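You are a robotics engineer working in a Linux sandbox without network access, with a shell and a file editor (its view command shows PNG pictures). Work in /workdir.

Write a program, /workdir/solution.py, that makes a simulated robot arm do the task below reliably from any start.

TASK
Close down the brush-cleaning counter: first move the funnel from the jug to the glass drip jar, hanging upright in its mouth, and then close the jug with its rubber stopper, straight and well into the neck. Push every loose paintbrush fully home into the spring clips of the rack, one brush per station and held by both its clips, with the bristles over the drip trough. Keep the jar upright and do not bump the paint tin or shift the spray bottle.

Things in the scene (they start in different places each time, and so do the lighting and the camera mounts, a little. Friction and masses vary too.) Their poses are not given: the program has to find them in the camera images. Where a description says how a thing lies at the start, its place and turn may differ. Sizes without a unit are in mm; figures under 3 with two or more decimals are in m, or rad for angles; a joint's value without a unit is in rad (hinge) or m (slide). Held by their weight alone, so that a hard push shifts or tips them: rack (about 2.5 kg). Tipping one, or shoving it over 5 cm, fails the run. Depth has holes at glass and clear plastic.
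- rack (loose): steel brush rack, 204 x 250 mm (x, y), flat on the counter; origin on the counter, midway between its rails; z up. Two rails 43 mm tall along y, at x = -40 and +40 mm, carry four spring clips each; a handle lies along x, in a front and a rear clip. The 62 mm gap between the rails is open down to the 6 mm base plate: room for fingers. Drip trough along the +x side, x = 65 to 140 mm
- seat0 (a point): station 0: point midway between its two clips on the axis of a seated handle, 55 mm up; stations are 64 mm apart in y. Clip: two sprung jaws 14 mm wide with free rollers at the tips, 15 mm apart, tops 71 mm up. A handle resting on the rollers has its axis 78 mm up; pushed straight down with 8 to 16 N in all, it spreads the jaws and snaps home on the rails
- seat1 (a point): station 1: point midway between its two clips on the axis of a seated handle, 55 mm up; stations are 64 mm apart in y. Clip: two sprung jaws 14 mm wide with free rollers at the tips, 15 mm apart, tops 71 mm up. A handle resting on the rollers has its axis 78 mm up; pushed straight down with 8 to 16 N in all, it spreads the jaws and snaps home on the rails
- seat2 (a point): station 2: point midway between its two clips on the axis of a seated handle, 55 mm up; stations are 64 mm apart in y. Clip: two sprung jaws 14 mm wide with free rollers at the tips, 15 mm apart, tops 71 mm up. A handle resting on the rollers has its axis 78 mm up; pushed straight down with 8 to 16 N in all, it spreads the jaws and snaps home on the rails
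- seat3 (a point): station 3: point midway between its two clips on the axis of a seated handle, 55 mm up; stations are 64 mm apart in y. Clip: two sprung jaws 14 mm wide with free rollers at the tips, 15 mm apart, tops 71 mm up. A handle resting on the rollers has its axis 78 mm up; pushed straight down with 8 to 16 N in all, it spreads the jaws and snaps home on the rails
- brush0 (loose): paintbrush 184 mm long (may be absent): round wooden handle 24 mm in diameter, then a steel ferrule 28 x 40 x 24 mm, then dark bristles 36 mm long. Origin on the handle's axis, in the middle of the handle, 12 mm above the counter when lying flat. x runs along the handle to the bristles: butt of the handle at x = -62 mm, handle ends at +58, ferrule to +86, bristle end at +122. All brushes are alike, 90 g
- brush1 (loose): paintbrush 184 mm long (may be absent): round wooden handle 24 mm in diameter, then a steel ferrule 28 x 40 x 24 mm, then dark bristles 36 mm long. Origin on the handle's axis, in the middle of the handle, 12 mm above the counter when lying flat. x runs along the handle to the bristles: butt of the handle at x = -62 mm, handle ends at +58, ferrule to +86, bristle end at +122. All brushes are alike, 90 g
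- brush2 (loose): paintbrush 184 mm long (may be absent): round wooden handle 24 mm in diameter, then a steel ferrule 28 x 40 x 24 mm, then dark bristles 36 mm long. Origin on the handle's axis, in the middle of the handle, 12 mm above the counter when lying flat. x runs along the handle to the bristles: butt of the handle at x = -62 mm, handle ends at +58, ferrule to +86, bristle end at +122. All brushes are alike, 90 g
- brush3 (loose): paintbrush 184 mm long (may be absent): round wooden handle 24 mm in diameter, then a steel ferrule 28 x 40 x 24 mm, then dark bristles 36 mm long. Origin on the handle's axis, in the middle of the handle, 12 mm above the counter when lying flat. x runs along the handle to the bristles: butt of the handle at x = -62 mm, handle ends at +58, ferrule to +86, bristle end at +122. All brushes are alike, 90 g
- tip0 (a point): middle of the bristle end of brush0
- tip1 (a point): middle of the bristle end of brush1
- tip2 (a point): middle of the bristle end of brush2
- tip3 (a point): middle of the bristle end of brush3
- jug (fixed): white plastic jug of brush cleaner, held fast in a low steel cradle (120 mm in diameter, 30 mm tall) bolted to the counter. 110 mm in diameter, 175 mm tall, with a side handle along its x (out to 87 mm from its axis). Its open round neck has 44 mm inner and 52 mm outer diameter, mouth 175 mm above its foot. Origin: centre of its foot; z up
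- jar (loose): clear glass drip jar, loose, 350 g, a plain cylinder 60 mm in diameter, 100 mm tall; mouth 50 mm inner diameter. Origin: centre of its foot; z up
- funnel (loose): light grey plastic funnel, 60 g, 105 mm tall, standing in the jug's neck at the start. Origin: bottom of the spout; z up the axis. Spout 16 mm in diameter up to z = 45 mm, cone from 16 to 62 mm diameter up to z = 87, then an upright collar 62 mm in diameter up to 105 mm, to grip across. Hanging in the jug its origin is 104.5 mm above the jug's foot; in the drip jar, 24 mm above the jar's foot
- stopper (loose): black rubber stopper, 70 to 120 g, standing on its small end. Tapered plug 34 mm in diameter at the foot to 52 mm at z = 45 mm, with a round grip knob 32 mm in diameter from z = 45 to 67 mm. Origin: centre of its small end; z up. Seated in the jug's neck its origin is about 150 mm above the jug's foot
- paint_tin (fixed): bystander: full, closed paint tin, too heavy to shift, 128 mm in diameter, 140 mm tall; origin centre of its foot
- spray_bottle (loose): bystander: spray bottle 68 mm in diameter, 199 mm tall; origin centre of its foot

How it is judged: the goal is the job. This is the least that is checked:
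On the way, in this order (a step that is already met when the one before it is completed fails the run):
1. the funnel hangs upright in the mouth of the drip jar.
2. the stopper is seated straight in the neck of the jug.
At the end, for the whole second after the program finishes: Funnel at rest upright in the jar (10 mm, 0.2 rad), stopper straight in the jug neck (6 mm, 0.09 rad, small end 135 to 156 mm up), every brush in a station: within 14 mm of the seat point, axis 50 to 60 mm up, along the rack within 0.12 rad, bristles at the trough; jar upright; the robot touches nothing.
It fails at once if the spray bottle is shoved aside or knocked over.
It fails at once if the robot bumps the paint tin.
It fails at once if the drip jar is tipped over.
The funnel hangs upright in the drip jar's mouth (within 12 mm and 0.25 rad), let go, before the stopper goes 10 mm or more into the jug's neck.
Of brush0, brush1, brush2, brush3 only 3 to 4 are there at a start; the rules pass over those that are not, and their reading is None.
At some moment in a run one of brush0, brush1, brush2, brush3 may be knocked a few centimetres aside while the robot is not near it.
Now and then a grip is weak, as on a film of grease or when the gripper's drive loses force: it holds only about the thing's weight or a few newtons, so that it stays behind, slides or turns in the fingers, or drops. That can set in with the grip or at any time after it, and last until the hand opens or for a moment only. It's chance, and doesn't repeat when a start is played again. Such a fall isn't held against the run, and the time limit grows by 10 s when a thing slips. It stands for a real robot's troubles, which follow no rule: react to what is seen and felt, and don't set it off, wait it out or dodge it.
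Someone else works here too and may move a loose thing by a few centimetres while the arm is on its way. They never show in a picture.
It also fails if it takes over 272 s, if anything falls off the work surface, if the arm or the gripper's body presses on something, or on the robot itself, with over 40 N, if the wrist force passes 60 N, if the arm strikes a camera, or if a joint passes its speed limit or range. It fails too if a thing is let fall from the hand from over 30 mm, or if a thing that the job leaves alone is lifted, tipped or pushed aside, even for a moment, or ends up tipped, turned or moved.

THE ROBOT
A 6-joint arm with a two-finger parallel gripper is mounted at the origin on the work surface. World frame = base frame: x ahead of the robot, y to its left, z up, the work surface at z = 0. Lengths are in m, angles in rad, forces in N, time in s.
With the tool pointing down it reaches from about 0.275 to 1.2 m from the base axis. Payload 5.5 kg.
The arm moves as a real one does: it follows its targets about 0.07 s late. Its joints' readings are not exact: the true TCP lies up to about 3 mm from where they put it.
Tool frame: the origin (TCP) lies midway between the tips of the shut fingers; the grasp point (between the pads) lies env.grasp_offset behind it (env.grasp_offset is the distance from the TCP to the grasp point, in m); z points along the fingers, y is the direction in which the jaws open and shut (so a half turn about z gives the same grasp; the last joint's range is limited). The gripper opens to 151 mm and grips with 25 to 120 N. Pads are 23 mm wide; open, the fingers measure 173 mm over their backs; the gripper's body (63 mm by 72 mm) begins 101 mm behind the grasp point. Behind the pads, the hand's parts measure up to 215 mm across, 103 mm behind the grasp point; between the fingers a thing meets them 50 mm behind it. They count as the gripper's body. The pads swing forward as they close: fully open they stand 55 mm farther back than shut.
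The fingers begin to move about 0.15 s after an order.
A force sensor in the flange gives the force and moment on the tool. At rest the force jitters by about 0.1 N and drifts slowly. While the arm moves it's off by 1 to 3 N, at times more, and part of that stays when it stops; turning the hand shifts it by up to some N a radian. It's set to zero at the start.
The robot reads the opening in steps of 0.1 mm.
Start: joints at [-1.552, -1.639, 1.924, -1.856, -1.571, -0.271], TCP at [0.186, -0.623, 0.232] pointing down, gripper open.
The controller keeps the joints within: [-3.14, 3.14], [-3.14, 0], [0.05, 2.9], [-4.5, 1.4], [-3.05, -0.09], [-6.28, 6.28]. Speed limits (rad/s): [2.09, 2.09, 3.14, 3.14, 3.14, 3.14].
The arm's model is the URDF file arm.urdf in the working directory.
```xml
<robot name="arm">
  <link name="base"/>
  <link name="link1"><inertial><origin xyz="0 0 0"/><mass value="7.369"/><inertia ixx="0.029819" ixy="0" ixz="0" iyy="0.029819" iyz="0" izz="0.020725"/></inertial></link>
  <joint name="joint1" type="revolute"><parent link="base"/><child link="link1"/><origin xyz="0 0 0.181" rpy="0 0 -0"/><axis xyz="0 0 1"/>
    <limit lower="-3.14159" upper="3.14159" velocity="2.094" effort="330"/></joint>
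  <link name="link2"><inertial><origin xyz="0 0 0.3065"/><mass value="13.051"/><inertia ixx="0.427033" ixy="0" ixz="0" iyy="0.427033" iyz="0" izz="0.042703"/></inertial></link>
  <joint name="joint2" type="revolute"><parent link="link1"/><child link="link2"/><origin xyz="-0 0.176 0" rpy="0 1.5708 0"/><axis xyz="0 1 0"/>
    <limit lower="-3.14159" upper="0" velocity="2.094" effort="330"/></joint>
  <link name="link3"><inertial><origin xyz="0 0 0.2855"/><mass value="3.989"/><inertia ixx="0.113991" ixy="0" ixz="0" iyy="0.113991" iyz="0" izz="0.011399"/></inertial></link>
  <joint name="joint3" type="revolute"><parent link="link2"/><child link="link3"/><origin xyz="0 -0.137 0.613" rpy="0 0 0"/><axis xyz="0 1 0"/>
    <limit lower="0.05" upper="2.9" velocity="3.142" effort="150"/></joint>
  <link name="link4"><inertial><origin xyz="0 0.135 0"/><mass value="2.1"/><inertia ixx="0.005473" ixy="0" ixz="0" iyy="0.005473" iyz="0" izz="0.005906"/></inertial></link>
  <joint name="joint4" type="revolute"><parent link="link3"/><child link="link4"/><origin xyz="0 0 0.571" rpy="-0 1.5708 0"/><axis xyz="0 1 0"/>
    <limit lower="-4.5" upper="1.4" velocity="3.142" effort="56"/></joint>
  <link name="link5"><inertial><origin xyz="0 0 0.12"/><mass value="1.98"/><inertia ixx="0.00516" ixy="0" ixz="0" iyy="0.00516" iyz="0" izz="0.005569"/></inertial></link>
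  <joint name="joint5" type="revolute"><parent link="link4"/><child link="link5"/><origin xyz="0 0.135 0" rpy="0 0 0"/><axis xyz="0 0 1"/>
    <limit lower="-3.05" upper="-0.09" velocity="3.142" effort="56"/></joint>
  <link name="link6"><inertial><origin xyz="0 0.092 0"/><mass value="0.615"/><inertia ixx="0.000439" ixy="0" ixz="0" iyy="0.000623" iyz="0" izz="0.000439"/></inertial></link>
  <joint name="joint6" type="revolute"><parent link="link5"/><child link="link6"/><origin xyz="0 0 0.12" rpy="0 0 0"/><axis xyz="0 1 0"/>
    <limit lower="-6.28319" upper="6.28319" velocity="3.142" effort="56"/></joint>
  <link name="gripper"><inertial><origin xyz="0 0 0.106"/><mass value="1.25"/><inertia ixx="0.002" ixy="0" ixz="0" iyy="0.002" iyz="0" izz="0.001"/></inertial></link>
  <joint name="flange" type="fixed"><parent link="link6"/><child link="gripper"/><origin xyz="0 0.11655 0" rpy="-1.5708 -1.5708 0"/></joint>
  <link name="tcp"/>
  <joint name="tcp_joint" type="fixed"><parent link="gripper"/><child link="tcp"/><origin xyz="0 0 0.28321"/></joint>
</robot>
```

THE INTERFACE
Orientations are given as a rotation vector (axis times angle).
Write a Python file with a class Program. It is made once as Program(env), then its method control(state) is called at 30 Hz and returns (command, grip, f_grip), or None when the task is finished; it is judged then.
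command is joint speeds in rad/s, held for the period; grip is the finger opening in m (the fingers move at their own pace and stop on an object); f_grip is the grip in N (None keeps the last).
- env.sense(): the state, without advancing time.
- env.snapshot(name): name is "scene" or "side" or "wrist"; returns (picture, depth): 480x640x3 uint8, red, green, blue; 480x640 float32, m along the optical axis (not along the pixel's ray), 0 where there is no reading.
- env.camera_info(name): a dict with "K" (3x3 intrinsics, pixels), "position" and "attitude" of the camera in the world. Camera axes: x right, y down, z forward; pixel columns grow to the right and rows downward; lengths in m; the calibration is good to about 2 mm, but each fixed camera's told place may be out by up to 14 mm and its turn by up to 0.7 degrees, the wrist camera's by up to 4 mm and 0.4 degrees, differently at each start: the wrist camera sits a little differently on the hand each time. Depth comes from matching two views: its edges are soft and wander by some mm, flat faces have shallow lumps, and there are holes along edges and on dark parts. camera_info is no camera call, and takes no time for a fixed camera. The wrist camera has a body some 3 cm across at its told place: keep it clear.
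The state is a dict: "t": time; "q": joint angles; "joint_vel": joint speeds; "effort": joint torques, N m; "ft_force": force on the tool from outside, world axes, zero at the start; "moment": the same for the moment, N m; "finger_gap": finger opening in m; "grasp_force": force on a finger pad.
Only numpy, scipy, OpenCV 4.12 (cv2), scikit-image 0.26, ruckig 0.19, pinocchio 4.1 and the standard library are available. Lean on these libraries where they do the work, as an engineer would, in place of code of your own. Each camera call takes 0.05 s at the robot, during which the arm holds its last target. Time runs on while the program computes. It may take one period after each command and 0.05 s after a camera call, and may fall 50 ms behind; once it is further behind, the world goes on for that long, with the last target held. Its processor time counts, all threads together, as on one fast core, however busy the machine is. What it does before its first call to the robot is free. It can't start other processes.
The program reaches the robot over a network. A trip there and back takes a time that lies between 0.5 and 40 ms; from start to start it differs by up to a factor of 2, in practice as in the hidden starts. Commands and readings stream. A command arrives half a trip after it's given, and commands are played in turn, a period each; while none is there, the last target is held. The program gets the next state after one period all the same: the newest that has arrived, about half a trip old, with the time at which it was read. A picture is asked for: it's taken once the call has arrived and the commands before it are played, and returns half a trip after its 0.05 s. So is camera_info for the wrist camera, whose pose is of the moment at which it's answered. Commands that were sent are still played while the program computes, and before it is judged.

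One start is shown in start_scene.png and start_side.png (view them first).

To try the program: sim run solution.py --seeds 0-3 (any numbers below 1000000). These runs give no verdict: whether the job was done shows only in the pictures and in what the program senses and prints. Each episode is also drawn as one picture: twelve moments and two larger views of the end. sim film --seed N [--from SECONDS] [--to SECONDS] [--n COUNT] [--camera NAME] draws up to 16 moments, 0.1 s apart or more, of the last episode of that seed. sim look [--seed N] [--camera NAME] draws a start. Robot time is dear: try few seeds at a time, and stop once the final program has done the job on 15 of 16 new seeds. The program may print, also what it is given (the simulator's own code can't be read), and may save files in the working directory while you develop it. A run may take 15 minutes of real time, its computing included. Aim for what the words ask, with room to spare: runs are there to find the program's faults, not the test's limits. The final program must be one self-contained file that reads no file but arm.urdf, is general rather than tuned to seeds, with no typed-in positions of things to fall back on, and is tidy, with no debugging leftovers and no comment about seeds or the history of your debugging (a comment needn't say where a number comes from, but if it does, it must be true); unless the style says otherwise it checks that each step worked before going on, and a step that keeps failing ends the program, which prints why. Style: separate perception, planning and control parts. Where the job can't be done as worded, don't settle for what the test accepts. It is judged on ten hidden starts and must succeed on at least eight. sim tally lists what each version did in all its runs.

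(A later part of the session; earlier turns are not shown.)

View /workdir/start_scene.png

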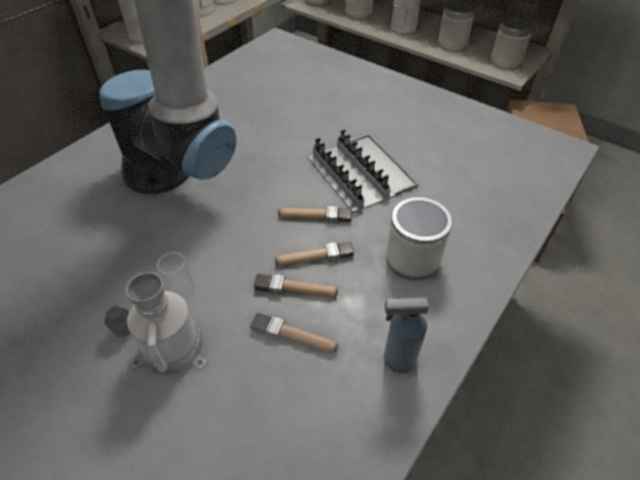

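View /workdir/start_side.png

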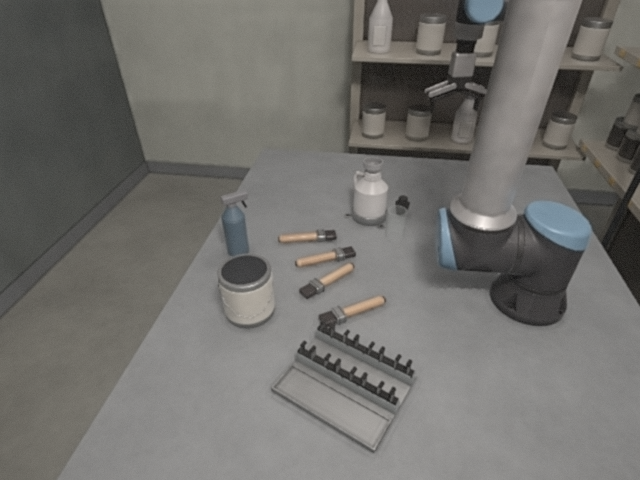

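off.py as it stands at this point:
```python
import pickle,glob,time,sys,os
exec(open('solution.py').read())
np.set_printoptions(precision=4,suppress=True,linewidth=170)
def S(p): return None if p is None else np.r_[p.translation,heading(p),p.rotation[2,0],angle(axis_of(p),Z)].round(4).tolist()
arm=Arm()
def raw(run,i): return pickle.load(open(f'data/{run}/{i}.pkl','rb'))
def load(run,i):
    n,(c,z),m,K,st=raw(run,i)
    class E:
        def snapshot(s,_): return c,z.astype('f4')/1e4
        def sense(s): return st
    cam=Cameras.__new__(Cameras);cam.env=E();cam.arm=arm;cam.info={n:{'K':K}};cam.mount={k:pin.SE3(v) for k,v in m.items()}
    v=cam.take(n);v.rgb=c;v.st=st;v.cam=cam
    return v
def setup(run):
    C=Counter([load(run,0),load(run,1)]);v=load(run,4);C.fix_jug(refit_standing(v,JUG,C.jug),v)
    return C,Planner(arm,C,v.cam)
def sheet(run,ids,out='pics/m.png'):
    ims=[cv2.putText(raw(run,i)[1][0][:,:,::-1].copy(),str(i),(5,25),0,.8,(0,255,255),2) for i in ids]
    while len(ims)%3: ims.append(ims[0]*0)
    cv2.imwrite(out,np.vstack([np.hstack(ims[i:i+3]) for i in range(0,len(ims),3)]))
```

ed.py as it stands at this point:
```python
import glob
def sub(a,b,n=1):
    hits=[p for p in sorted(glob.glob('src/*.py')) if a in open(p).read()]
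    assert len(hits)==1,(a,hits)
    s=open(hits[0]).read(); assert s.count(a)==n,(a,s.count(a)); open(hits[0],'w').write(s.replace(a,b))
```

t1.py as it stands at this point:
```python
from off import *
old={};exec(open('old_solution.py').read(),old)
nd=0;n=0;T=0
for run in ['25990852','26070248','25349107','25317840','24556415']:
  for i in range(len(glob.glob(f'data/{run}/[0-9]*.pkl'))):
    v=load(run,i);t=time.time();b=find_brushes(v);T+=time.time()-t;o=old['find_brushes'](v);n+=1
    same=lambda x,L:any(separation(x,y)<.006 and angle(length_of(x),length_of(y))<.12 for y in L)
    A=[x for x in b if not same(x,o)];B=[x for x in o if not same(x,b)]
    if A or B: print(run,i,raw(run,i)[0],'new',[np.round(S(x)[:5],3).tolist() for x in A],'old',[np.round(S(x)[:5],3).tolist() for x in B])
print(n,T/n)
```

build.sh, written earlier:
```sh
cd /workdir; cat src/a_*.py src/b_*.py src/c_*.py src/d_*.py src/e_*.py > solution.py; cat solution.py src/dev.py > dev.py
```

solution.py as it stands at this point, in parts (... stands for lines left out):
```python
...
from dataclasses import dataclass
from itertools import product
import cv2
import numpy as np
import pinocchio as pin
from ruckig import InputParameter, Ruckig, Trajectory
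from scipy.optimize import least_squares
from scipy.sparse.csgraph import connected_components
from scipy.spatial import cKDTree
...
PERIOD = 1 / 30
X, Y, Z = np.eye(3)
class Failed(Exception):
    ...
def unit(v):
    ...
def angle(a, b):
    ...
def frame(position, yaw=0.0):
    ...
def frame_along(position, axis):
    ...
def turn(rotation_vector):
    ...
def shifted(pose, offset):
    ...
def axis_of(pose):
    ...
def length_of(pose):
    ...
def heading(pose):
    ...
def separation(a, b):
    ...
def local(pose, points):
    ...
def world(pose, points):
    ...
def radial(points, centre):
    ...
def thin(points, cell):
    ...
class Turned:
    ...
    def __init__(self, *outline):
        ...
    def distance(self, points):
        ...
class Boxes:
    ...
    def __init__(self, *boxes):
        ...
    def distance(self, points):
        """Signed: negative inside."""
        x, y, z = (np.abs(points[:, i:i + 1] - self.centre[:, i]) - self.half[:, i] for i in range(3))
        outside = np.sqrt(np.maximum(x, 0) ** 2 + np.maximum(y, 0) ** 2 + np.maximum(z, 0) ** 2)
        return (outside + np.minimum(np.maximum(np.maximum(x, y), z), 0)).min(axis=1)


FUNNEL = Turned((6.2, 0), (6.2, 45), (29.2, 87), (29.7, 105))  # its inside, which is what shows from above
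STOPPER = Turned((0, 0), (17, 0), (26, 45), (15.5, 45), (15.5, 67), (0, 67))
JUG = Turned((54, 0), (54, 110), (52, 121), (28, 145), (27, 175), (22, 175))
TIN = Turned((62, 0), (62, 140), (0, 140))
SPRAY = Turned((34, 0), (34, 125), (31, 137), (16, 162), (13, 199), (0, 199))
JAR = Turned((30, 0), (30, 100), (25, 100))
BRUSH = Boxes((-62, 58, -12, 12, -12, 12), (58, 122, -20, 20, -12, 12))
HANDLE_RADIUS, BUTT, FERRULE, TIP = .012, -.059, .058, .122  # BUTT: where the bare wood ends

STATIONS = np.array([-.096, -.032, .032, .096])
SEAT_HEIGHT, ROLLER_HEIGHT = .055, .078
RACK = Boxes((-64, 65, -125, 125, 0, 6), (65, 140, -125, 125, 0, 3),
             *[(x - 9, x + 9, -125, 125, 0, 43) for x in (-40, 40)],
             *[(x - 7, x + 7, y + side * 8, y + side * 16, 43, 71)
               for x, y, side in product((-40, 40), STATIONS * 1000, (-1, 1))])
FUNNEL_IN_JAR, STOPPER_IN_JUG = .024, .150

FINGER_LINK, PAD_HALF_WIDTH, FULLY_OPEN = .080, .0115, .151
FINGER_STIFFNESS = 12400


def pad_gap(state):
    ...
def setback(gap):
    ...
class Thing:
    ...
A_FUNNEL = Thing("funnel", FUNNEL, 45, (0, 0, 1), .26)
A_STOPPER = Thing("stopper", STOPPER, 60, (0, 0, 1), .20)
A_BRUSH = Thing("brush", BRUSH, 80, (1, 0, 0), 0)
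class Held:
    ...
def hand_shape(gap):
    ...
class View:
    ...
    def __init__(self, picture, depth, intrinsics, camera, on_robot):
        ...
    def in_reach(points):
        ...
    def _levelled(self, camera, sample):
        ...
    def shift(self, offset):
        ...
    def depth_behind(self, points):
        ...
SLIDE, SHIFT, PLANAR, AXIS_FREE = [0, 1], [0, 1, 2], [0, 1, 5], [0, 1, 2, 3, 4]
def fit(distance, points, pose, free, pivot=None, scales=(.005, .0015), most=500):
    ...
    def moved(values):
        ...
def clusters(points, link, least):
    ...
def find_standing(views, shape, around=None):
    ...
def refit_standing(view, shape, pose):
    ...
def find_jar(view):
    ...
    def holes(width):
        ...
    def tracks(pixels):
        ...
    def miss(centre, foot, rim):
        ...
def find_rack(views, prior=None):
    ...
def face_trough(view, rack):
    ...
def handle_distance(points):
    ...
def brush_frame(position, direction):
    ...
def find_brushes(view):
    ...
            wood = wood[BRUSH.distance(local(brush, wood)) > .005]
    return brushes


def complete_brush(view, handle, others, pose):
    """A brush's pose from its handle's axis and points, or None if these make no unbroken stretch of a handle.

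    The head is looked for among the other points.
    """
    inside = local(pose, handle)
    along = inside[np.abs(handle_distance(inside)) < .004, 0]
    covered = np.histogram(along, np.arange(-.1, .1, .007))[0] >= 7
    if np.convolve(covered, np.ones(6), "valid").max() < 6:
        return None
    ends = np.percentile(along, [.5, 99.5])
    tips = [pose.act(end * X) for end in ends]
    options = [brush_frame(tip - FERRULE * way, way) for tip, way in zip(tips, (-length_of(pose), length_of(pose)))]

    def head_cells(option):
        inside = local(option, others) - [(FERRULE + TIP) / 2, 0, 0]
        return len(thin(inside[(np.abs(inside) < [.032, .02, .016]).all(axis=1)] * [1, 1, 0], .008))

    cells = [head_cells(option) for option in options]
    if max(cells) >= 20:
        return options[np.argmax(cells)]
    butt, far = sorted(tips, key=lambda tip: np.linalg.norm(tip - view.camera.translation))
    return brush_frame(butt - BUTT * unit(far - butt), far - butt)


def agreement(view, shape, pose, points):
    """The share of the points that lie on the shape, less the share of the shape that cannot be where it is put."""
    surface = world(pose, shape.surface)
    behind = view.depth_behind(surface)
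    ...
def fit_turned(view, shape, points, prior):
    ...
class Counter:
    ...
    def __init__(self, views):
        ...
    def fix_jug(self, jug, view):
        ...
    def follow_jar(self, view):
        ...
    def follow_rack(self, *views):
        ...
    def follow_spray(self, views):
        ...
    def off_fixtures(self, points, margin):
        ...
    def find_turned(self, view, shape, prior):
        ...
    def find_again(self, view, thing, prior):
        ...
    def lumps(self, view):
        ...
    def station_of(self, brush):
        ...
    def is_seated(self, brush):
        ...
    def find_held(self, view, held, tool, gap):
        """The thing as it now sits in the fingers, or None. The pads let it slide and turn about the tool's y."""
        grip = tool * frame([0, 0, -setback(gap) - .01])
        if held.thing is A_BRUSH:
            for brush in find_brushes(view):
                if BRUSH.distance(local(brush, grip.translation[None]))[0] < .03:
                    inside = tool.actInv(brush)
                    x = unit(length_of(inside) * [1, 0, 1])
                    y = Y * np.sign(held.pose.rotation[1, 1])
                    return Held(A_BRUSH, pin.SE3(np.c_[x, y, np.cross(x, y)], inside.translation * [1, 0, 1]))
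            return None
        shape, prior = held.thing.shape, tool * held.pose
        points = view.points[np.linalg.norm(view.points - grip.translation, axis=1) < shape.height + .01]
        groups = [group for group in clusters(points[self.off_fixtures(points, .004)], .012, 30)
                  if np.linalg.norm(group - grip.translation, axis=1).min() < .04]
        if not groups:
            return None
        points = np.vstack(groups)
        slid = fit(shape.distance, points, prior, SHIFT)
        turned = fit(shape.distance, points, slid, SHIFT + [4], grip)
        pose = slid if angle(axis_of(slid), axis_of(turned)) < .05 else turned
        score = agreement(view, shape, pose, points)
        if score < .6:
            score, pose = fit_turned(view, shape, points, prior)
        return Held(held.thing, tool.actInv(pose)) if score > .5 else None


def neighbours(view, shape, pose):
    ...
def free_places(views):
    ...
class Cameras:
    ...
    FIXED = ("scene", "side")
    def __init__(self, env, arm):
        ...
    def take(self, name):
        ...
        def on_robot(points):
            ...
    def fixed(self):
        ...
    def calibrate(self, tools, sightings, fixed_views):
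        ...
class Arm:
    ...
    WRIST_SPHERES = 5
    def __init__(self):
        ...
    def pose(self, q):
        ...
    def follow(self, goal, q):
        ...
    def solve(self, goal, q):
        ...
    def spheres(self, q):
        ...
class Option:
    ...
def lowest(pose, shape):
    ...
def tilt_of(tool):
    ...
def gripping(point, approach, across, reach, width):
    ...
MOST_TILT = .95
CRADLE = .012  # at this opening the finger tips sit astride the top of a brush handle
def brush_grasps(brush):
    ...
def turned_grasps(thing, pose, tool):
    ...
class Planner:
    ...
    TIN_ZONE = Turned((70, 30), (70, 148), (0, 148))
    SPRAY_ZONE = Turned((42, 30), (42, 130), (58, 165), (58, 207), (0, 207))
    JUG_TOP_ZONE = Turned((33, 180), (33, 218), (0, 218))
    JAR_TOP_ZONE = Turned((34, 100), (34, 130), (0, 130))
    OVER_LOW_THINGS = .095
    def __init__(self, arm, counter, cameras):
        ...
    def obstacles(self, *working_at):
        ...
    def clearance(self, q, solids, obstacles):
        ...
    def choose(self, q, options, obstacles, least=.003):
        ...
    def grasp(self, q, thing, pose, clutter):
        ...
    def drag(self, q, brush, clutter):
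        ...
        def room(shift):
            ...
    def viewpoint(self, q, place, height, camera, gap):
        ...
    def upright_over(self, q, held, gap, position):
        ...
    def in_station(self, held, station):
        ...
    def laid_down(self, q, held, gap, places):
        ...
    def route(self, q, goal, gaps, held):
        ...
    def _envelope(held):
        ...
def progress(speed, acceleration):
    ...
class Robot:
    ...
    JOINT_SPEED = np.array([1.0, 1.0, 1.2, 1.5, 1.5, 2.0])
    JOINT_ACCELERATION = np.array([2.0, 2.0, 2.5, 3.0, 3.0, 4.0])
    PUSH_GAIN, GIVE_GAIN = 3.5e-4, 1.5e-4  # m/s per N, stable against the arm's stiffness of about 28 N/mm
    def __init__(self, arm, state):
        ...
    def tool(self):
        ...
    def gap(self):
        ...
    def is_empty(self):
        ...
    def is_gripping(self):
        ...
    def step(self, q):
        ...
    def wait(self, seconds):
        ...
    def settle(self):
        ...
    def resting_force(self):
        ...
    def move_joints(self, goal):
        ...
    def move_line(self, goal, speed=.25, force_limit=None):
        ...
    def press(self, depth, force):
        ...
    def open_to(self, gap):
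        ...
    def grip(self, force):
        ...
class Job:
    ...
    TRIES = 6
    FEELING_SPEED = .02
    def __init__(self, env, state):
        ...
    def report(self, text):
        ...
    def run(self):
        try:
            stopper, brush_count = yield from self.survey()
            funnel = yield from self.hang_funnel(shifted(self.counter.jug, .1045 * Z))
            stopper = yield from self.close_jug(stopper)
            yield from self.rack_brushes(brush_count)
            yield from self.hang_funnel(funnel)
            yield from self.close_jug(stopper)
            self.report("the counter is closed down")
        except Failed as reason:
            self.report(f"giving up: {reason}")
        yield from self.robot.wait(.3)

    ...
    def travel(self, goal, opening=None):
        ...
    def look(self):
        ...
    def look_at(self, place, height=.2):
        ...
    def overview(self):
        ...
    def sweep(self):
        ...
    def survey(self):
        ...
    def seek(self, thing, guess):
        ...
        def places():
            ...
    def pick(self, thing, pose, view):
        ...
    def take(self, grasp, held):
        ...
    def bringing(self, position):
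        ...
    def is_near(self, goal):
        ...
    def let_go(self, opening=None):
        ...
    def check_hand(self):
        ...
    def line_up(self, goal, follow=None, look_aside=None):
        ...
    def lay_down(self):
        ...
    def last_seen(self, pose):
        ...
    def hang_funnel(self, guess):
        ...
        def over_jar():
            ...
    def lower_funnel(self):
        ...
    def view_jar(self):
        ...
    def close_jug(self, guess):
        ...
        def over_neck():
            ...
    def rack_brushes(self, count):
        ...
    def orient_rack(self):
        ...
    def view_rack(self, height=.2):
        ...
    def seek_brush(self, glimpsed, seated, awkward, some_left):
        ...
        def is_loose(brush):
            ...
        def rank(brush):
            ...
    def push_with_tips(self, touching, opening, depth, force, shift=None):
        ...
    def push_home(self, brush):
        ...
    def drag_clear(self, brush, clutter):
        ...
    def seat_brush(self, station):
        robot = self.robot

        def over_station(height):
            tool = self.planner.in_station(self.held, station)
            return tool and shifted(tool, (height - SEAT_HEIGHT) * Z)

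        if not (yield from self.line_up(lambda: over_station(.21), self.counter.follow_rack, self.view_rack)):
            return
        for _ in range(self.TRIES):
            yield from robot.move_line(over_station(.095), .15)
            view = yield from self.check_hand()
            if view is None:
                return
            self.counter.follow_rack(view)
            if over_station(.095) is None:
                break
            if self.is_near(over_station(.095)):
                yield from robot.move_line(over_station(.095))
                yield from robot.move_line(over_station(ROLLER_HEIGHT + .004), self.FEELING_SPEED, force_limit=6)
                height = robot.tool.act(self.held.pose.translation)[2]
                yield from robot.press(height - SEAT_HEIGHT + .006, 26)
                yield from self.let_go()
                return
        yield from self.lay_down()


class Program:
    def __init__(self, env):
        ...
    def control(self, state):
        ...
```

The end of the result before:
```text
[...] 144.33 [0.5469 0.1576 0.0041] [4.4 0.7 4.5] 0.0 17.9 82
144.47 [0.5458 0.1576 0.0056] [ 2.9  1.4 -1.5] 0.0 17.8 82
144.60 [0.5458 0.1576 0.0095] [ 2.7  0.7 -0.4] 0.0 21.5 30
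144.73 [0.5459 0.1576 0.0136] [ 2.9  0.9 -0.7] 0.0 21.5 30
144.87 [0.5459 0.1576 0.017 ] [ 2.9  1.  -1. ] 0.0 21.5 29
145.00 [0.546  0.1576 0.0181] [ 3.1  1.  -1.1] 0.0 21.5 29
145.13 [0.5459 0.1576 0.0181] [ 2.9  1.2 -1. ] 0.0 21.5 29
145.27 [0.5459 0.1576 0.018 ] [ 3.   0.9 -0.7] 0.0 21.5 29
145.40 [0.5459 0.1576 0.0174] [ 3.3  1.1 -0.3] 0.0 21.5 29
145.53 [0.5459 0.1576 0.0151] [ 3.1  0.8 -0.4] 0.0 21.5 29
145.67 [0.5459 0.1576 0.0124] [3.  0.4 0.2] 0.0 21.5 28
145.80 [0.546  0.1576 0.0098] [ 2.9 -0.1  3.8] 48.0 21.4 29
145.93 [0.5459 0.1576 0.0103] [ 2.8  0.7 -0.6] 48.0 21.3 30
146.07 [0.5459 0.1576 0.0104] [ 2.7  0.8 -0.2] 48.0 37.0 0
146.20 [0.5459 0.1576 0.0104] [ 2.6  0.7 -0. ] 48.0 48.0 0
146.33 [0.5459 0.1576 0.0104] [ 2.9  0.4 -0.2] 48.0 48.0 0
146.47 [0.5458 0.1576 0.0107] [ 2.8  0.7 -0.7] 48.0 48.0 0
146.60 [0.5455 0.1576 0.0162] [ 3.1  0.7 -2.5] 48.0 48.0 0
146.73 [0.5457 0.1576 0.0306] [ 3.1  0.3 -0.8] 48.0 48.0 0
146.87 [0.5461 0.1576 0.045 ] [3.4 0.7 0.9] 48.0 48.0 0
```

```bash
cd /workdir; awk '$1>9 && $1<30' data/26690183/ev.txt | grep brushes | cut -c1-260; python -c "
from off import *
sheet('26690183',[8,13,14,17,25,29])"
```

View /workdir/pics/m.png

```text
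  10.9 #8 find_brushes [[0.5856, 0.1628, 0.0121, -0.5288, -0.0017, 0.0017], [0.4734, 0.0347, 0.0118, -0.0428, 0.0071, 0.0071], [0.5221, -0.0528, 0.0115, 0.0976, 0.0075, 0.0075]]
  22.2 #9 find_brushes [[0.4751, 0.0335, 0.0118, -0.0197, 0.0029, 0.0029], [0.5365, 0.1617, 0.0119, -0.5226, -0.0001, 0.0001], [0.4712, -0.0593, 0.0114, -3.0309, -0.0241, 0.0241], [0.6171, -0.2448, 0.0124, 1.9999, -0.0076, 0.0076]]
  22.2 #9 ** brushes seated in stations []
  22.2 #11 find_brushes [[0.6167, -0.2417, 0.0119, 2.0099, -0.0297, 0.0297], [0.5159, -0.0486, 0.0123, 0.161, 0.0229, 0.0229], [0.4676, 0.0394, 0.0117, -0.0241, 0.0046, 0.0046], [0.5261, 0.1702, 0.0121, -0.4231, 0.0306, 0.0306]]
  22.2 #11 find_brushes [[0.5317, 0.1684, 0.0104, -0.5588, 0.0437, 0.0437], [0.4653, 0.0399, 0.0104, -0.0396, -0.0513, 0.0513], [0.4595, -0.0529, 0.0031, -3.0715, -0.1996, 0.201]]
  24.1 #12 find_brushes [[0.5223, -0.0519, 0.0119, 0.1028, -0.0009, 0.0009], [0.5368, 0.1637, 0.012, -0.5176, 0.0015, 0.0015], [0.4729, 0.0359, 0.0117, -0.0323, -0.0047, 0.0047]]
  26.9 #13 find_brushes [[0.5344, 0.1639, 0.0122, 2.629, -0.0051, 0.0051], [0.5201, -0.0521, 0.0122, -3.0252, -0.001, 0.001], [0.4724, 0.0355, 0.012, 3.1122, -0.0035, 0.0035]]
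  29.1 #14 find_brushes [[0.5211, -0.052, 0.0122, -3.0255, 0.0012, 0.0012], [0.4696, 0.0355, 0.012, 3.1095, -0.0085, 0.0085], [0.5268, 0.1682, 0.0121, 2.6281, -0.0034, 0.0034]]
```

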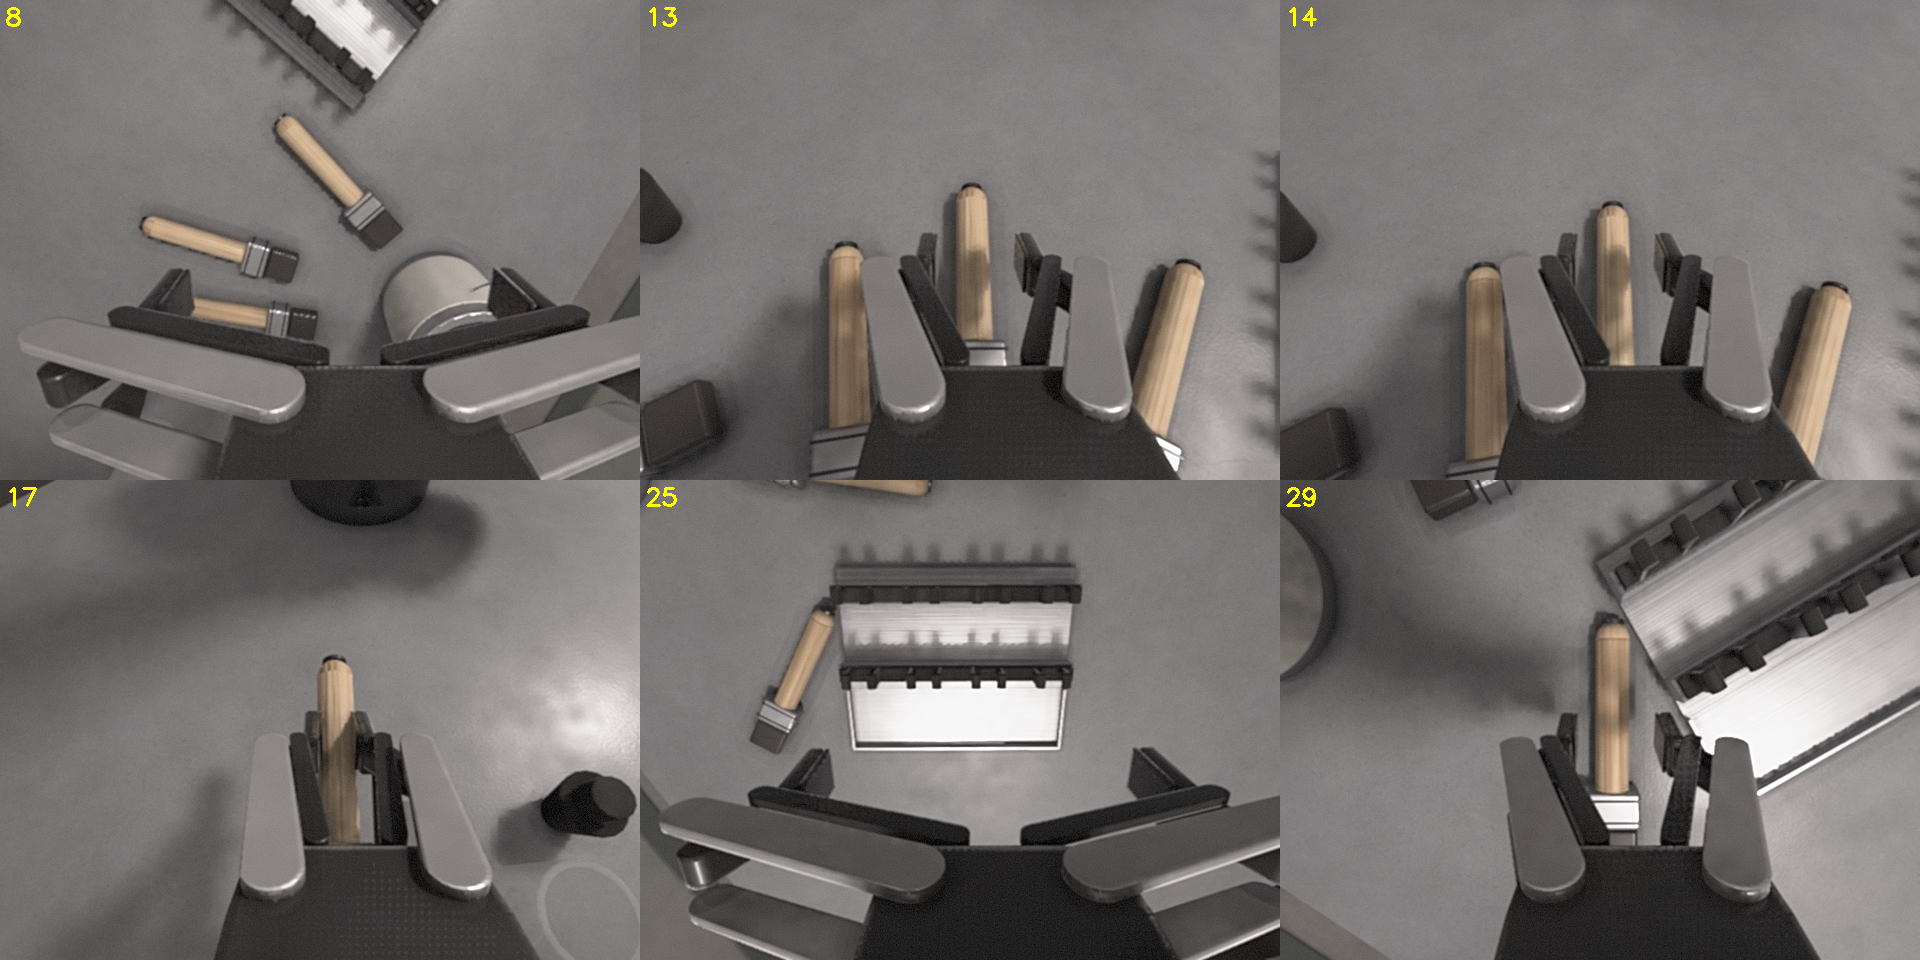

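```bash
cd /workdir; python - <<'E'
from ed import sub
sub('''    cells = [head_cells(option) for option in options]
    if max(cells) >= 20:
        return options[np.argmax(cells)]
    butt, far = sorted(tips, key=lambda tip: np.linalg.norm(tip - view.camera.translation))
    return brush_frame(butt - BUTT * unit(far - butt), far - butt)
''','''    def seen_through(option):
        top = np.array(list(product(np.linspace(FERRULE + .008, TIP - .008, 6), (-.008, 0, .008), [.01])))
        behind = view.depth_behind(world(option, top))
        return np.mean(np.isfinite(behind) & (behind > .012))

    cells = np.array([head_cells(option) for option in options])
    head = np.argmax(cells / 40 - [seen_through(option) for option in options])
    if cells[head] >= 20:
        return options[head]
    way = length_of(options[head])
    return brush_frame(tips[1 - head] - BUTT * way, way)
''')
sub("    The head is looked for among the other points.","    The head is at the end where other points fill its place or, if it is hidden, where that place is not seen empty.")
sub("y = Y * np.sign(held.pose.rotation[1, 1])","y = -Y if x[0] > 0 else Y")
sub("yield from robot.move_line(over_station(.095), .15)","yield from robot.move_line(over_station(.095), .15, force_limit=12)")
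sub("FUNNEL_IN_JAR, STOPPER_IN_JUG = .024, .150","FUNNEL_IN_JUG, FUNNEL_IN_JAR, STOPPER_IN_JUG = .1045, .024, .150")
sub("shifted(self.counter.jug, .1045 * Z)","shifted(self.counter.jug, FUNNEL_IN_JUG * Z)")
sub('''                if BRUSH.distance(local(brush, grip.translation[None]))[0] < .03:''','''                if BRUSH.distance(local(brush, grip.translation[None]))[0] < .025:''')
E
cp solution.py old_solution.py; sh build.sh; sed -i "s/for run in \[.*/for run in ['26690183','26698975','25349107','25317840','24556415']:/" t1.py; python t1.py; awk 'length>120' solution.py
cat > t2.py <<'E'
from off import *
run='26690183';C,P=setup(run);q=load(run,5).st['q'];places=free_places([load(run,0),load(run,1)])
for th,h in ((A_FUNNEL,.105),(A_STOPPER,.067)):
    pose=frame_along([.5,-.6,h],unit(np.array([.01,0,-1])))
    g=P.grasp(q,th,pose,np.empty((0,3)));print(th.name,S(g.tool),g.width)
    held=Held(th,g.tool.actInv(pose));q1=arm.solve(g.tool,q)
    print(P.upright_over(q1,held,g.width,C.jar.translation+.13*Z))
    T=P.laid_down(q1,held,g.width,places);print(S(T),S(T*held.pose),lowest(T*held.pose,th.shape))
E
python t2.py
```

```bash
cd /workdir; cat src/e_job.py
```

```text
26690183 9 wrist new [[0.523, -0.054, 0.013, 0.112, 0.027]] old [[0.471, -0.059, 0.011, -3.03, -0.027]]
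26690183 11 side new [[0.526, -0.048, 0.017, 0.07, 0.2]] old [[0.46, -0.053, 0.003, -3.072, -0.2]]
26690183 13 wrist new [[0.522, -0.052, 0.012, 0.117, 0.001], [0.536, 0.163, 0.012, -0.515, 0.008], [0.473, 0.036, 0.012, -0.026, 0.005]] old [[0.52, -0.052, 0.012, -3.025, -0.001], [0.534, 0.164, 0.012, 2.626, -0.008], [0.472, 0.036, 0.012, 3.116, -0.005]]
26690183 14 wrist new [[0.523, -0.052, 0.012, 0.116, -0.002], [0.473, 0.035, 0.012, -0.031, 0.006], [0.538, 0.162, 0.012, -0.513, 0.004]] old [[0.521, -0.052, 0.012, -3.026, 0.002], [0.47, 0.035, 0.012, 3.111, -0.006], [0.527, 0.168, 0.012, 2.629, -0.004]]
26690183 17 wrist new [[0.27, -0.338, 0.114, -0.789, 0.015]] old [[0.27, -0.338, 0.114, 2.352, -0.015]]
26690183 24 wrist new [[0.536, 0.163, 0.013, -0.51, 0.03]] old [[0.521, 0.171, 0.013, 2.632, -0.03]]
26698975 1 side new [[0.431, -0.076, 0.01, 0.982, -0.09]] old [[0.418, -0.096, 0.012, -2.16, 0.09]]
26698975 3 wrist new [[0.397, 0.18, 0.012, 1.476, 0.008]] old [[0.396, 0.178, 0.012, -1.666, -0.008]]
26698975 4 wrist new [[0.4, 0.176, 0.012, 1.471, 0.007]] old [[0.4, 0.175, 0.012, -1.671, -0.007]]
26698975 11 side new [[0.44, -0.094, 0.012, 0.898, -0.083]] old [[0.426, -0.112, 0.014, -2.244, 0.083]]
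26698975 38 side new [[0.442, -0.091, 0.011, 0.898, -0.1]] old [[0.427, -0.11, 0.013, -2.243, 0.1]]
25349107 13 side new [[0.586, -0.08, 0.01, 2.296, -0.14]] old [[0.599, -0.093, 0.013, -0.846, 0.14]]
25349107 22 side new [[0.586, -0.079, 0.011, 2.298, -0.078]] old [[0.599, -0.093, 0.012, -0.843, 0.078]]
25349107 25 wrist new [[0.59, -0.042, 0.012, 1.903, 0.004]] old [[0.575, 0.002, 0.012, -1.239, -0.004]]
25349107 26 wrist new [[0.583, -0.016, 0.011, 1.928, 0.01]] old [[0.574, 0.008, 0.012, -1.214, -0.01]]
25349107 37 side new [[0.586, -0.077, 0.012, 2.262, -0.03]] old [[0.609, -0.105, 0.014, -0.88, 0.03]]
25317840 13 wrist new [[0.557, -0.061, 0.012, -3.012, 0.01]] old [[0.576, -0.058, 0.012, 0.13, -0.01]]
25317840 23 side new [[0.441, 0.264, 0.023, 2.736, -0.135]] old [[0.499, 0.239, 0.032, -0.406, 0.135]]
25317840 57 wrist new [[0.514, 0.32, 0.055, 1.129, 0.001]] old [[0.514, 0.319, 0.055, -2.012, -0.001]]
24556415 14 wrist new [[0.514, 0.016, 0.012, 1.134, 0.006]] old [[0.51, 0.007, 0.012, -2.008, -0.006]]
288 0.022884680993027158
        things = [(counter.tin, self.TIN_ZONE), (counter.spray, self.SPRAY_ZONE), (counter.jug, JUG), (counter.jar, JAR)]
        known = np.array([pose.translation for pose in (counter.jug, counter.jar, counter.tin, counter.spray, counter.rack)])
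                yield from robot.press(robot.tool.translation[2] - self.bringing(guess.act(-.012 * Z)).translation[2], 22)
funnel [0.4993, -0.595, 0.0748, 1.8606, 0.7071, 2.3562] 0.016
None
[0.3266, -0.6417, 0.0208, 1.5708, -0.7431, 2.3038] [0.3258, -0.6112, 0.0243, -3.1156, -0.2848, 1.5156] 0.0
stopper [0.4986, -0.5935, 0.0483, 1.8606, 0.7071, 2.3562] 0.04
None
[0.3266, -0.6417, 0.0178, 1.5708, -0.7431, 2.3038] [0.3261, -0.6226, 0.0234, -3.1156, -0.2848, 1.5156] 0.0
```

```text
# ======================================================================================================
# The job
# ======================================================================================================

class Job:
    """The steps of the job. Each looks first, acts if need be, and looks again to see that it worked."""

    TRIES = 6
    FEELING_SPEED = .02

    def __init__(self, env, state):
        self.arm = Arm()
        self.robot = Robot(self.arm, state)
        self.cameras = Cameras(env, self.arm)
        self.counter = self.planner = None
        self.held = None

    def report(self, text):
        print(f"{self.robot.state['t']:6.1f} s  {text}")

    def run(self):
        try:
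            stopper, brush_count = yield from self.survey()
            funnel = yield from self.hang_funnel(shifted(self.counter.jug, FUNNEL_IN_JUG * Z))
            stopper = yield from self.close_jug(stopper)
            yield from self.rack_brushes(brush_count)
            yield from self.hang_funnel(funnel)
            yield from self.close_jug(stopper)
            self.report("the counter is closed down")
        except Failed as reason:
            self.report(f"giving up: {reason}")
        yield from self.robot.wait(.3)

    # ---- moving and looking ----

    def travel(self, goal, opening=None):
        """Up, across and down to a tool pose; the fingers take the new opening on the way.

        It stops early if what is carried has been lost.
        """
        robot = self.robot
        gaps = [robot.gap] if opening is None else [robot.gap, opening]
        up, over = self.planner.route(robot.q, goal, gaps, self.held)
        yield from robot.move_line(self.arm.pose(up))
        if self.held and robot.is_empty:
            return
        if opening is not None:
            robot.opening = opening
        yield from robot.move_joints(over)
        if self.held and robot.is_empty:
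            return
        if opening is not None:
            yield from robot.open_to(opening)
        yield from robot.move_line(goal)

    def look(self):
        yield from self.robot.settle()
        return self.cameras.take("wrist")

    def look_at(self, place, height=.2):
        """A wrist view of a place from above, or None if the arm cannot get there."""
        opening = None if self.held else FULLY_OPEN
        goal = self.planner.viewpoint(self.robot.q, place, max(height, place[2] + .09),
                                      self.cameras.mount["wrist"].translation, opening or self.robot.gap)
        if goal is None:
            return None
        yield from self.travel(goal, opening)
        return (yield from self.look())

    def overview(self):
        """Fresh views from the fixed cameras; the spray bottle is loose, so its place is kept up to date."""
        views = self.cameras.fixed()
        self.counter.follow_spray(views)
        return views

    def sweep(self):
        """Places from which the wrist camera covers the stretch of counter that the things stand on."""
        counter = self.counter
        known = np.array([pose.translation for pose in (counter.jug, counter.jar, counter.tin, counter.spray, counter.rack)])
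        low, high = known.min(axis=0), known.max(axis=0)
        return [np.array([x, y, 0]) for way, x in zip((1, -1), (low[0], high[0] - .08))
                for y in np.linspace(low[1] - .08, high[1], 4)[::way]]

    def survey(self):
        """Find everything roughly, then calibrate the cameras on the jug. Returns (stopper, number of brushes)."""
        views = self.cameras.fixed()
        counter = self.counter = Counter(views)
        self.planner = Planner(self.arm, counter, self.cameras)
        brush_count = max(len(find_brushes(view)) for view in views)

        above = frame(counter.jug.translation + .27 * Z, heading(self.robot.tool)) * turn(np.pi * X)
        yield from self.travel(above)
        tools, sightings = [], []
        for last_joint in 0, np.pi if self.robot.q[5] < 0 else -np.pi:
            yield from self.robot.move_joints(self.robot.q + [0, 0, 0, 0, 0, last_joint])
            view = yield from self.look()
            tools.append(self.robot.tool)
            sightings.append(refit_standing(view, JUG, counter.jug))
            if sightings[-1] is None:
                raise Failed("the wrist camera does not show the jug")
        jug = self.cameras.calibrate(tools, sightings, views)
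        counter = self.counter = Counter(views)
        counter.fix_jug(jug, self.cameras.take("wrist"))
        self.planner = Planner(self.arm, counter, self.cameras)
        low_lumps = [lump for view in views for lump in counter.lumps(view)
                     if lump[2] < .08 and radial(lump, counter.rack.translation) > .16]
        return frame(low_lumps[0] * [1, 1, 0]) if low_lumps else counter.jug, brush_count

    def seek(self, thing, guess):
        """(pose, view) of the funnel or the stopper: where it should be, or else wherever it has got to."""
        def places():
            yield world(guess, thing.shape.surface).mean(axis=0)
            lumps = np.array([lump for view in self.overview() for lump in self.counter.lumps(view)]).reshape(-1, 3)
            yield from sorted(lumps[thin(lumps, .06)], key=lambda lump: radial(lump, guess.translation))[:5]
            yield from self.sweep()

        for number, place in enumerate(places()):
            view = yield from self.look_at(place)
            pose = view and self.counter.find_turned(view, thing.shape, frame(place) if number else guess)
            if pose is not None:
                return pose, view
        raise Failed(f"the {thing.name} is nowhere to be seen")

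    # ---- picking up and letting go ----

    def pick(self, thing, pose, view):
        """Grip a thing and lift it a little, after a last look from close above. Returns whether it is held."""
        robot, clutter = self.robot, np.empty((0, 3))
        robot.last_held_at = None
        for _ in range(self.TRIES):
            clutter = np.vstack([clutter, neighbours(view, thing.shape, pose)])
            clutter = clutter[thin(clutter, .006)]
            grasp = self.planner.grasp(robot.q, thing, pose, clutter)
            if grasp is None:
                self.report(f"there is no room to grip the {thing.name}")
                if thing is A_BRUSH:
                    yield from self.drag_clear(pose, clutter)
                return False
            top = world(pose, thing.shape.surface)[:, 2].max()
            hover = shifted(grasp.tool, (top + .02 - lowest(grasp.tool, hand_shape(grasp.opening))) * Z)
            if self.is_near(hover) and robot.gap < FULLY_OPEN - .01:
                yield from robot.open_to(grasp.opening)
                yield from robot.move_line(hover)
                if (yield from self.take(grasp, Held(thing, grasp.tool.actInv(pose)))):
                    return True
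                self.report(f"the grip on the {thing.name} did not take")
            else:
                yield from self.travel(hover, grasp.opening)
            view = yield from self.look()
            pose = self.counter.find_again(view, thing, pose)
            if pose is None:
                self.report(f"the {thing.name} is not under the hand")
                return False
        return False

    def take(self, grasp, held):
        """Go down, grip and lift. Returns whether the grip is firm; if not, the thing is left where it was."""
        robot = self.robot
        if (yield from robot.move_line(grasp.tool, self.FEELING_SPEED, force_limit=7)):
            yield from robot.grip(held.thing.grip_force)
            if robot.is_gripping and abs(robot.gap - grasp.width) < .006:
                came_free = yield from robot.move_line(shifted(grasp.tool, .015 * Z), .03, force_limit=35)
                if came_free and robot.is_gripping:
                    self.held = held
                    return True
                if not robot.is_empty:
                    yield from robot.move_line(shifted(grasp.tool, .001 * Z), self.FEELING_SPEED, force_limit=4)
        yield from self.let_go(grasp.opening)
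        return False

    def bringing(self, position):
        """The tool's pose, shifted so that the held thing's origin comes to the position."""
        tool = self.robot.tool
        return shifted(tool, position - tool.act(self.held.pose.translation))

    def is_near(self, goal):
        tool = self.robot.tool
        return separation(tool, goal) < .008 and np.linalg.norm(pin.log3(tool.rotation.T @ goal.rotation)) < .1

    def let_go(self, opening=None):
        """Open the fingers and rise clear."""
        yield from self.robot.open_to(opening or self.robot.gap + .018)
        yield from self.robot.wait(.2)
        self.held = None
        yield from self.robot.move_line(shifted(self.robot.tool, .04 * Z), .12)

    def check_hand(self):
        """Look at what is held. Returns the view, or None if the thing has been lost."""
        view = yield from self.look()
        if self.robot.is_empty:
            self.report(f"the {self.held.thing.name} has slipped out of the fingers")
            self.held = None
            return None
        self.held = self.counter.find_held(view, self.held, self.robot.tool, self.robot.gap) or self.held
        return view

    def line_up(self, goal, follow=None, look_aside=None):
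        """Bring the held thing over its place, correcting until a look finds nothing more to correct.

        goal() gives the tool pose, or None if the grip does not suit, in which case the thing is laid down.
        If the place can move, follow(view) updates it, and look_aside() finds it when the hand hides it.
        Returns whether the thing is still held and lined up.
        """
        for _ in range(self.TRIES):
            hover = goal()
            if hover is None:
                break
            yield from self.travel(hover)
            view = yield from self.check_hand()
            if view is None:
                return False
            if follow and not follow(view) and look_aside:
                yield from look_aside()
                look_aside = None
            hover = goal()
            if hover is not None and self.is_near(hover):
                yield from self.robot.move_line(hover)
                return True
        yield from self.lay_down()
        return False

    def lay_down(self):
        """Lay the held thing on its side on a free stretch of counter, to be gripped afresh."""
        robot, thing = self.robot, self.held.thing
        self.report(f"laying the {thing.name} down to grip it afresh")
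        places = free_places(self.overview())
        for height in .1, .015:
            goal = self.planner.laid_down(robot.q, self.held, robot.gap, places)
            if goal is None:
                raise Failed(f"there is no free place to lay the {thing.name} down")
            if height < .1 and radial(goal.translation, robot.tool.translation) < .01:
                yield from robot.move_line(shifted(goal, height * Z), .1)
                break
            yield from self.travel(shifted(goal, height * Z))
            if (yield from self.check_hand()) is None:
                return
        # With the lightest grip, a thing that meets the counter aslant swivels flat between the pads.
        robot.grip_force = 25
        spare = lowest(goal, hand_shape(robot.gap)) - .005
        sink = max(0, spare if thing is A_BRUSH else min(spare, .002))
        yield from robot.move_line(shifted(goal, -sink * Z), self.FEELING_SPEED, force_limit=12)
        yield from self.let_go()

    def last_seen(self, pose):
        """Where to look for a thing that was picked up at this pose and has left the hand early."""
        place = self.robot.last_held_at
        return pose if place is None or radial(place, pose.translation) < .03 else frame(place * [1, 1, 0])

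    # ---- the funnel ----

    def hang_funnel(self, guess):
        robot, counter = self.robot, self.counter

        def over_jar():
            return self.planner.upright_over(robot.q, self.held, robot.gap, counter.jar.translation + .13 * Z)

        for _ in range(self.TRIES):
            funnel, view = yield from self.seek(A_FUNNEL, guess)
            if abs(funnel.translation[2] - FUNNEL_IN_JAR) < .006 and angle(axis_of(funnel), Z) < .12:
                counter.jar = frame(funnel.act(.076 * Z) * [1, 1, 0])
                self.report("the funnel hangs in the jar")
                return funnel
            if ((yield from self.pick(A_FUNNEL, funnel, view))
                    and (yield from self.line_up(over_jar, counter.follow_jar, self.view_jar))):
                yield from self.lower_funnel()
                guess = shifted(counter.jar, FUNNEL_IN_JAR * Z)
            else:
                guess = self.last_seen(funnel)
        raise Failed("the funnel would not hang upright in the jar")

    def lower_funnel(self):
        """Lower the funnel into the jar in stages, centring it afresh after each, and let it go just above its seat."""
        robot, counter = self.robot, self.counter
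        stages = [(.105, .06, 6), (.06, .03, 4), (FUNNEL_IN_JAR + .002, .02, 2.5)]
        for _ in range(len(stages) + self.TRIES):
            height, speed, force_limit = stages[0]
            goal = self.bringing(counter.jar.translation + height * Z)
            arrived = yield from robot.move_line(goal, speed, force_limit)
            sunk = robot.tool.act(self.held.pose.translation)[2]
            if sunk < FUNNEL_IN_JAR + .008:
                break
            if arrived:
                stages.pop(0)
            else:
                yield from robot.move_line(shifted(robot.tool, .01 * Z), .05)
            view = yield from self.check_hand()
            if view is None:
                return
            counter.follow_jar(view)
            sunk = robot.tool.act(self.held.pose.translation)[2]
            yield from robot.move_line(self.bringing(counter.jar.translation + sunk * Z), .05)
        else:
            yield from self.lay_down()
            return
        yield from self.let_go()

    def view_jar(self):
        for _ in range(3):
            view = yield from self.look_at(self.counter.jar.translation, .28)
            if view and self.counter.follow_jar(view):
                return
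            any(map(self.counter.follow_jar, self.overview()))
        raise Failed("the wrist camera does not show the jar")

    # ---- the stopper ----

    def close_jug(self, guess):
        robot, jug = self.robot, self.counter.jug.translation

        def over_neck():
            return self.planner.upright_over(robot.q, self.held, robot.gap, jug + (JUG.height + .035) * Z)

        for _ in range(self.TRIES):
            stopper, view = yield from self.seek(A_STOPPER, guess)
            guess, tilt = stopper, angle(axis_of(stopper), Z)
            in_neck = radial(stopper.translation, jug) < .005 and .13 < stopper.translation[2] < .165
            if in_neck and stopper.translation[2] < STOPPER_IN_JUG + .004 and tilt < .06:
                self.report("the stopper is seated in the jug")
                return stopper
            if (yield from self.pick(A_STOPPER, stopper, view)) and (yield from self.line_up(over_neck)):
                guess = frame(jug + STOPPER_IN_JUG * Z)
                yield from robot.move_line(self.bringing(guess.act(.007 * Z)), self.FEELING_SPEED, force_limit=5)
                yield from robot.press(robot.tool.translation[2] - self.bringing(guess.act(-.012 * Z)).translation[2], 22)
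                yield from self.let_go()
            else:
                guess = self.last_seen(stopper)
        raise Failed("the stopper would not seat straight in the jug")

    # ---- the brushes ----

    def rack_brushes(self, count):
        counter, awkward = self.counter, []
        for number in range(4 + 2 * self.TRIES):
            view = yield from (self.view_rack() if number else self.orient_rack())
            brushes = find_brushes(view)
            seated = {counter.station_of(brush): brush for brush in brushes if counter.is_seated(brush)}
            perched = [brush for brush in brushes if counter.station_of(brush) not in (None, *seated)]
            self.report(f"brushes seated in stations {sorted(seated)}")
            if perched:
                yield from self.push_home(perched[0])
                continue
            if len(seated) == len(STATIONS):
                return
            found = yield from self.seek_brush(brushes, list(seated.values()), awkward, len(seated) < max(count, 3))
            if found is None:
                if len(seated) < max(count, 3):
                    raise Failed("a brush is missing and is nowhere to be seen")
                return
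            if (yield from self.pick(A_BRUSH, *found)):
                yield from self.seat_brush(min(set(range(len(STATIONS))) - set(seated)))
            else:
                awkward.append(found[0])
        raise Failed("not all brushes would go into the rack")

    def orient_rack(self):
        """A view of the whole rack, which settles on which side its trough lies."""
        for height in .26, .32, .38:
            view = yield from self.view_rack(height)
            rack = face_trough(view, self.counter.rack)
            if rack is not None:
                self.counter.rack = rack
                return view
        raise Failed("the rack's trough cannot be made out")

    def view_rack(self, height=.2):
        for _ in range(3):
            view = yield from self.look_at(self.counter.rack.translation, height)
            if view and self.counter.follow_rack(view):
                return view
            self.counter.follow_rack(*self.overview())
        raise Failed("the wrist camera does not show the rack")

    def seek_brush(self, glimpsed, seated, awkward, some_left):
        """(pose, view) of a loose brush, or None. Those by the rack come first, those that gave trouble last."""
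        def is_loose(brush):
            return all(separation(brush, other) > .03 for other in seated) and not self.counter.is_seated(brush)

        def rank(brush):
            return separation(brush, self.counter.rack) + sum(separation(brush, other) < .06 for other in awkward)

        leads = [brush for view in self.overview() for brush in find_brushes(view)] + glimpsed
        places = [brush.translation for brush in sorted(filter(is_loose, leads), key=rank)]
        for place in places + (self.sweep() if some_left else []):
            view = yield from self.look_at(place)
            loose = list(filter(is_loose, find_brushes(view))) if view else []
            if loose:
                return min(loose, key=lambda brush: radial(brush.translation, place)), view
        return None

    def push_with_tips(self, touching, opening, depth, force, shift=None):
        """Push down with the finger tips from a tool pose where they just touch, and drag sideways if asked."""
        robot = self.robot
        yield from self.travel(shifted(touching, .02 * Z), opening)
        yield from robot.move_line(shifted(touching, .003 * Z), self.FEELING_SPEED, force_limit=7)
        if (yield from robot.press(depth, force)) and shift is not None:
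            yield from robot.move_line(shifted(robot.tool, shift), .03, force_limit=15)
        yield from robot.move_line(shifted(robot.tool, .05 * Z), .12)

    def push_home(self, brush):
        self.report("pushing home a brush that lies on its clips")
        touching = frame(brush.act(HANDLE_RADIUS * Z), heading(self.counter.rack)) * turn(np.pi * X)
        if length_of(touching) @ length_of(self.robot.tool) < 0:
            touching = touching * turn(np.pi * Z)
        yield from self.push_with_tips(touching, .001, .035, 26)

    def drag_clear(self, brush, clutter):
        plan = self.planner.drag(self.robot.q, brush, clutter)
        if plan is not None:
            self.report("dragging the brush into the open")
            yield from self.push_with_tips(plan[0], CRADLE, .01, 8, plan[1])

    def seat_brush(self, station):
        robot = self.robot

        def over_station(height):
            tool = self.planner.in_station(self.held, station)
            return tool and shifted(tool, (height - SEAT_HEIGHT) * Z)

        if not (yield from self.line_up(lambda: over_station(.21), self.counter.follow_rack, self.view_rack)):
            return
        for _ in range(self.TRIES):
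            yield from robot.move_line(over_station(.095), .15, force_limit=12)
            view = yield from self.check_hand()
            if view is None:
                return
            self.counter.follow_rack(view)
            if over_station(.095) is None:
                break
            if self.is_near(over_station(.095)):
                yield from robot.move_line(over_station(.095))
                yield from robot.move_line(over_station(ROLLER_HEIGHT + .004), self.FEELING_SPEED, force_limit=6)
                height = robot.tool.act(self.held.pose.translation)[2]
                yield from robot.press(height - SEAT_HEIGHT + .006, 26)
                yield from self.let_go()
                return
        yield from self.lay_down()


class Program:
    def __init__(self, env):
        self.env, self.job, self.commands = env, None, None

    def control(self, state):
        if self.job is None:
            self.job = Job(self.env, state)
            self.commands = self.job.run()
        self.job.robot.state = state
        return next(self.commands, None)
```

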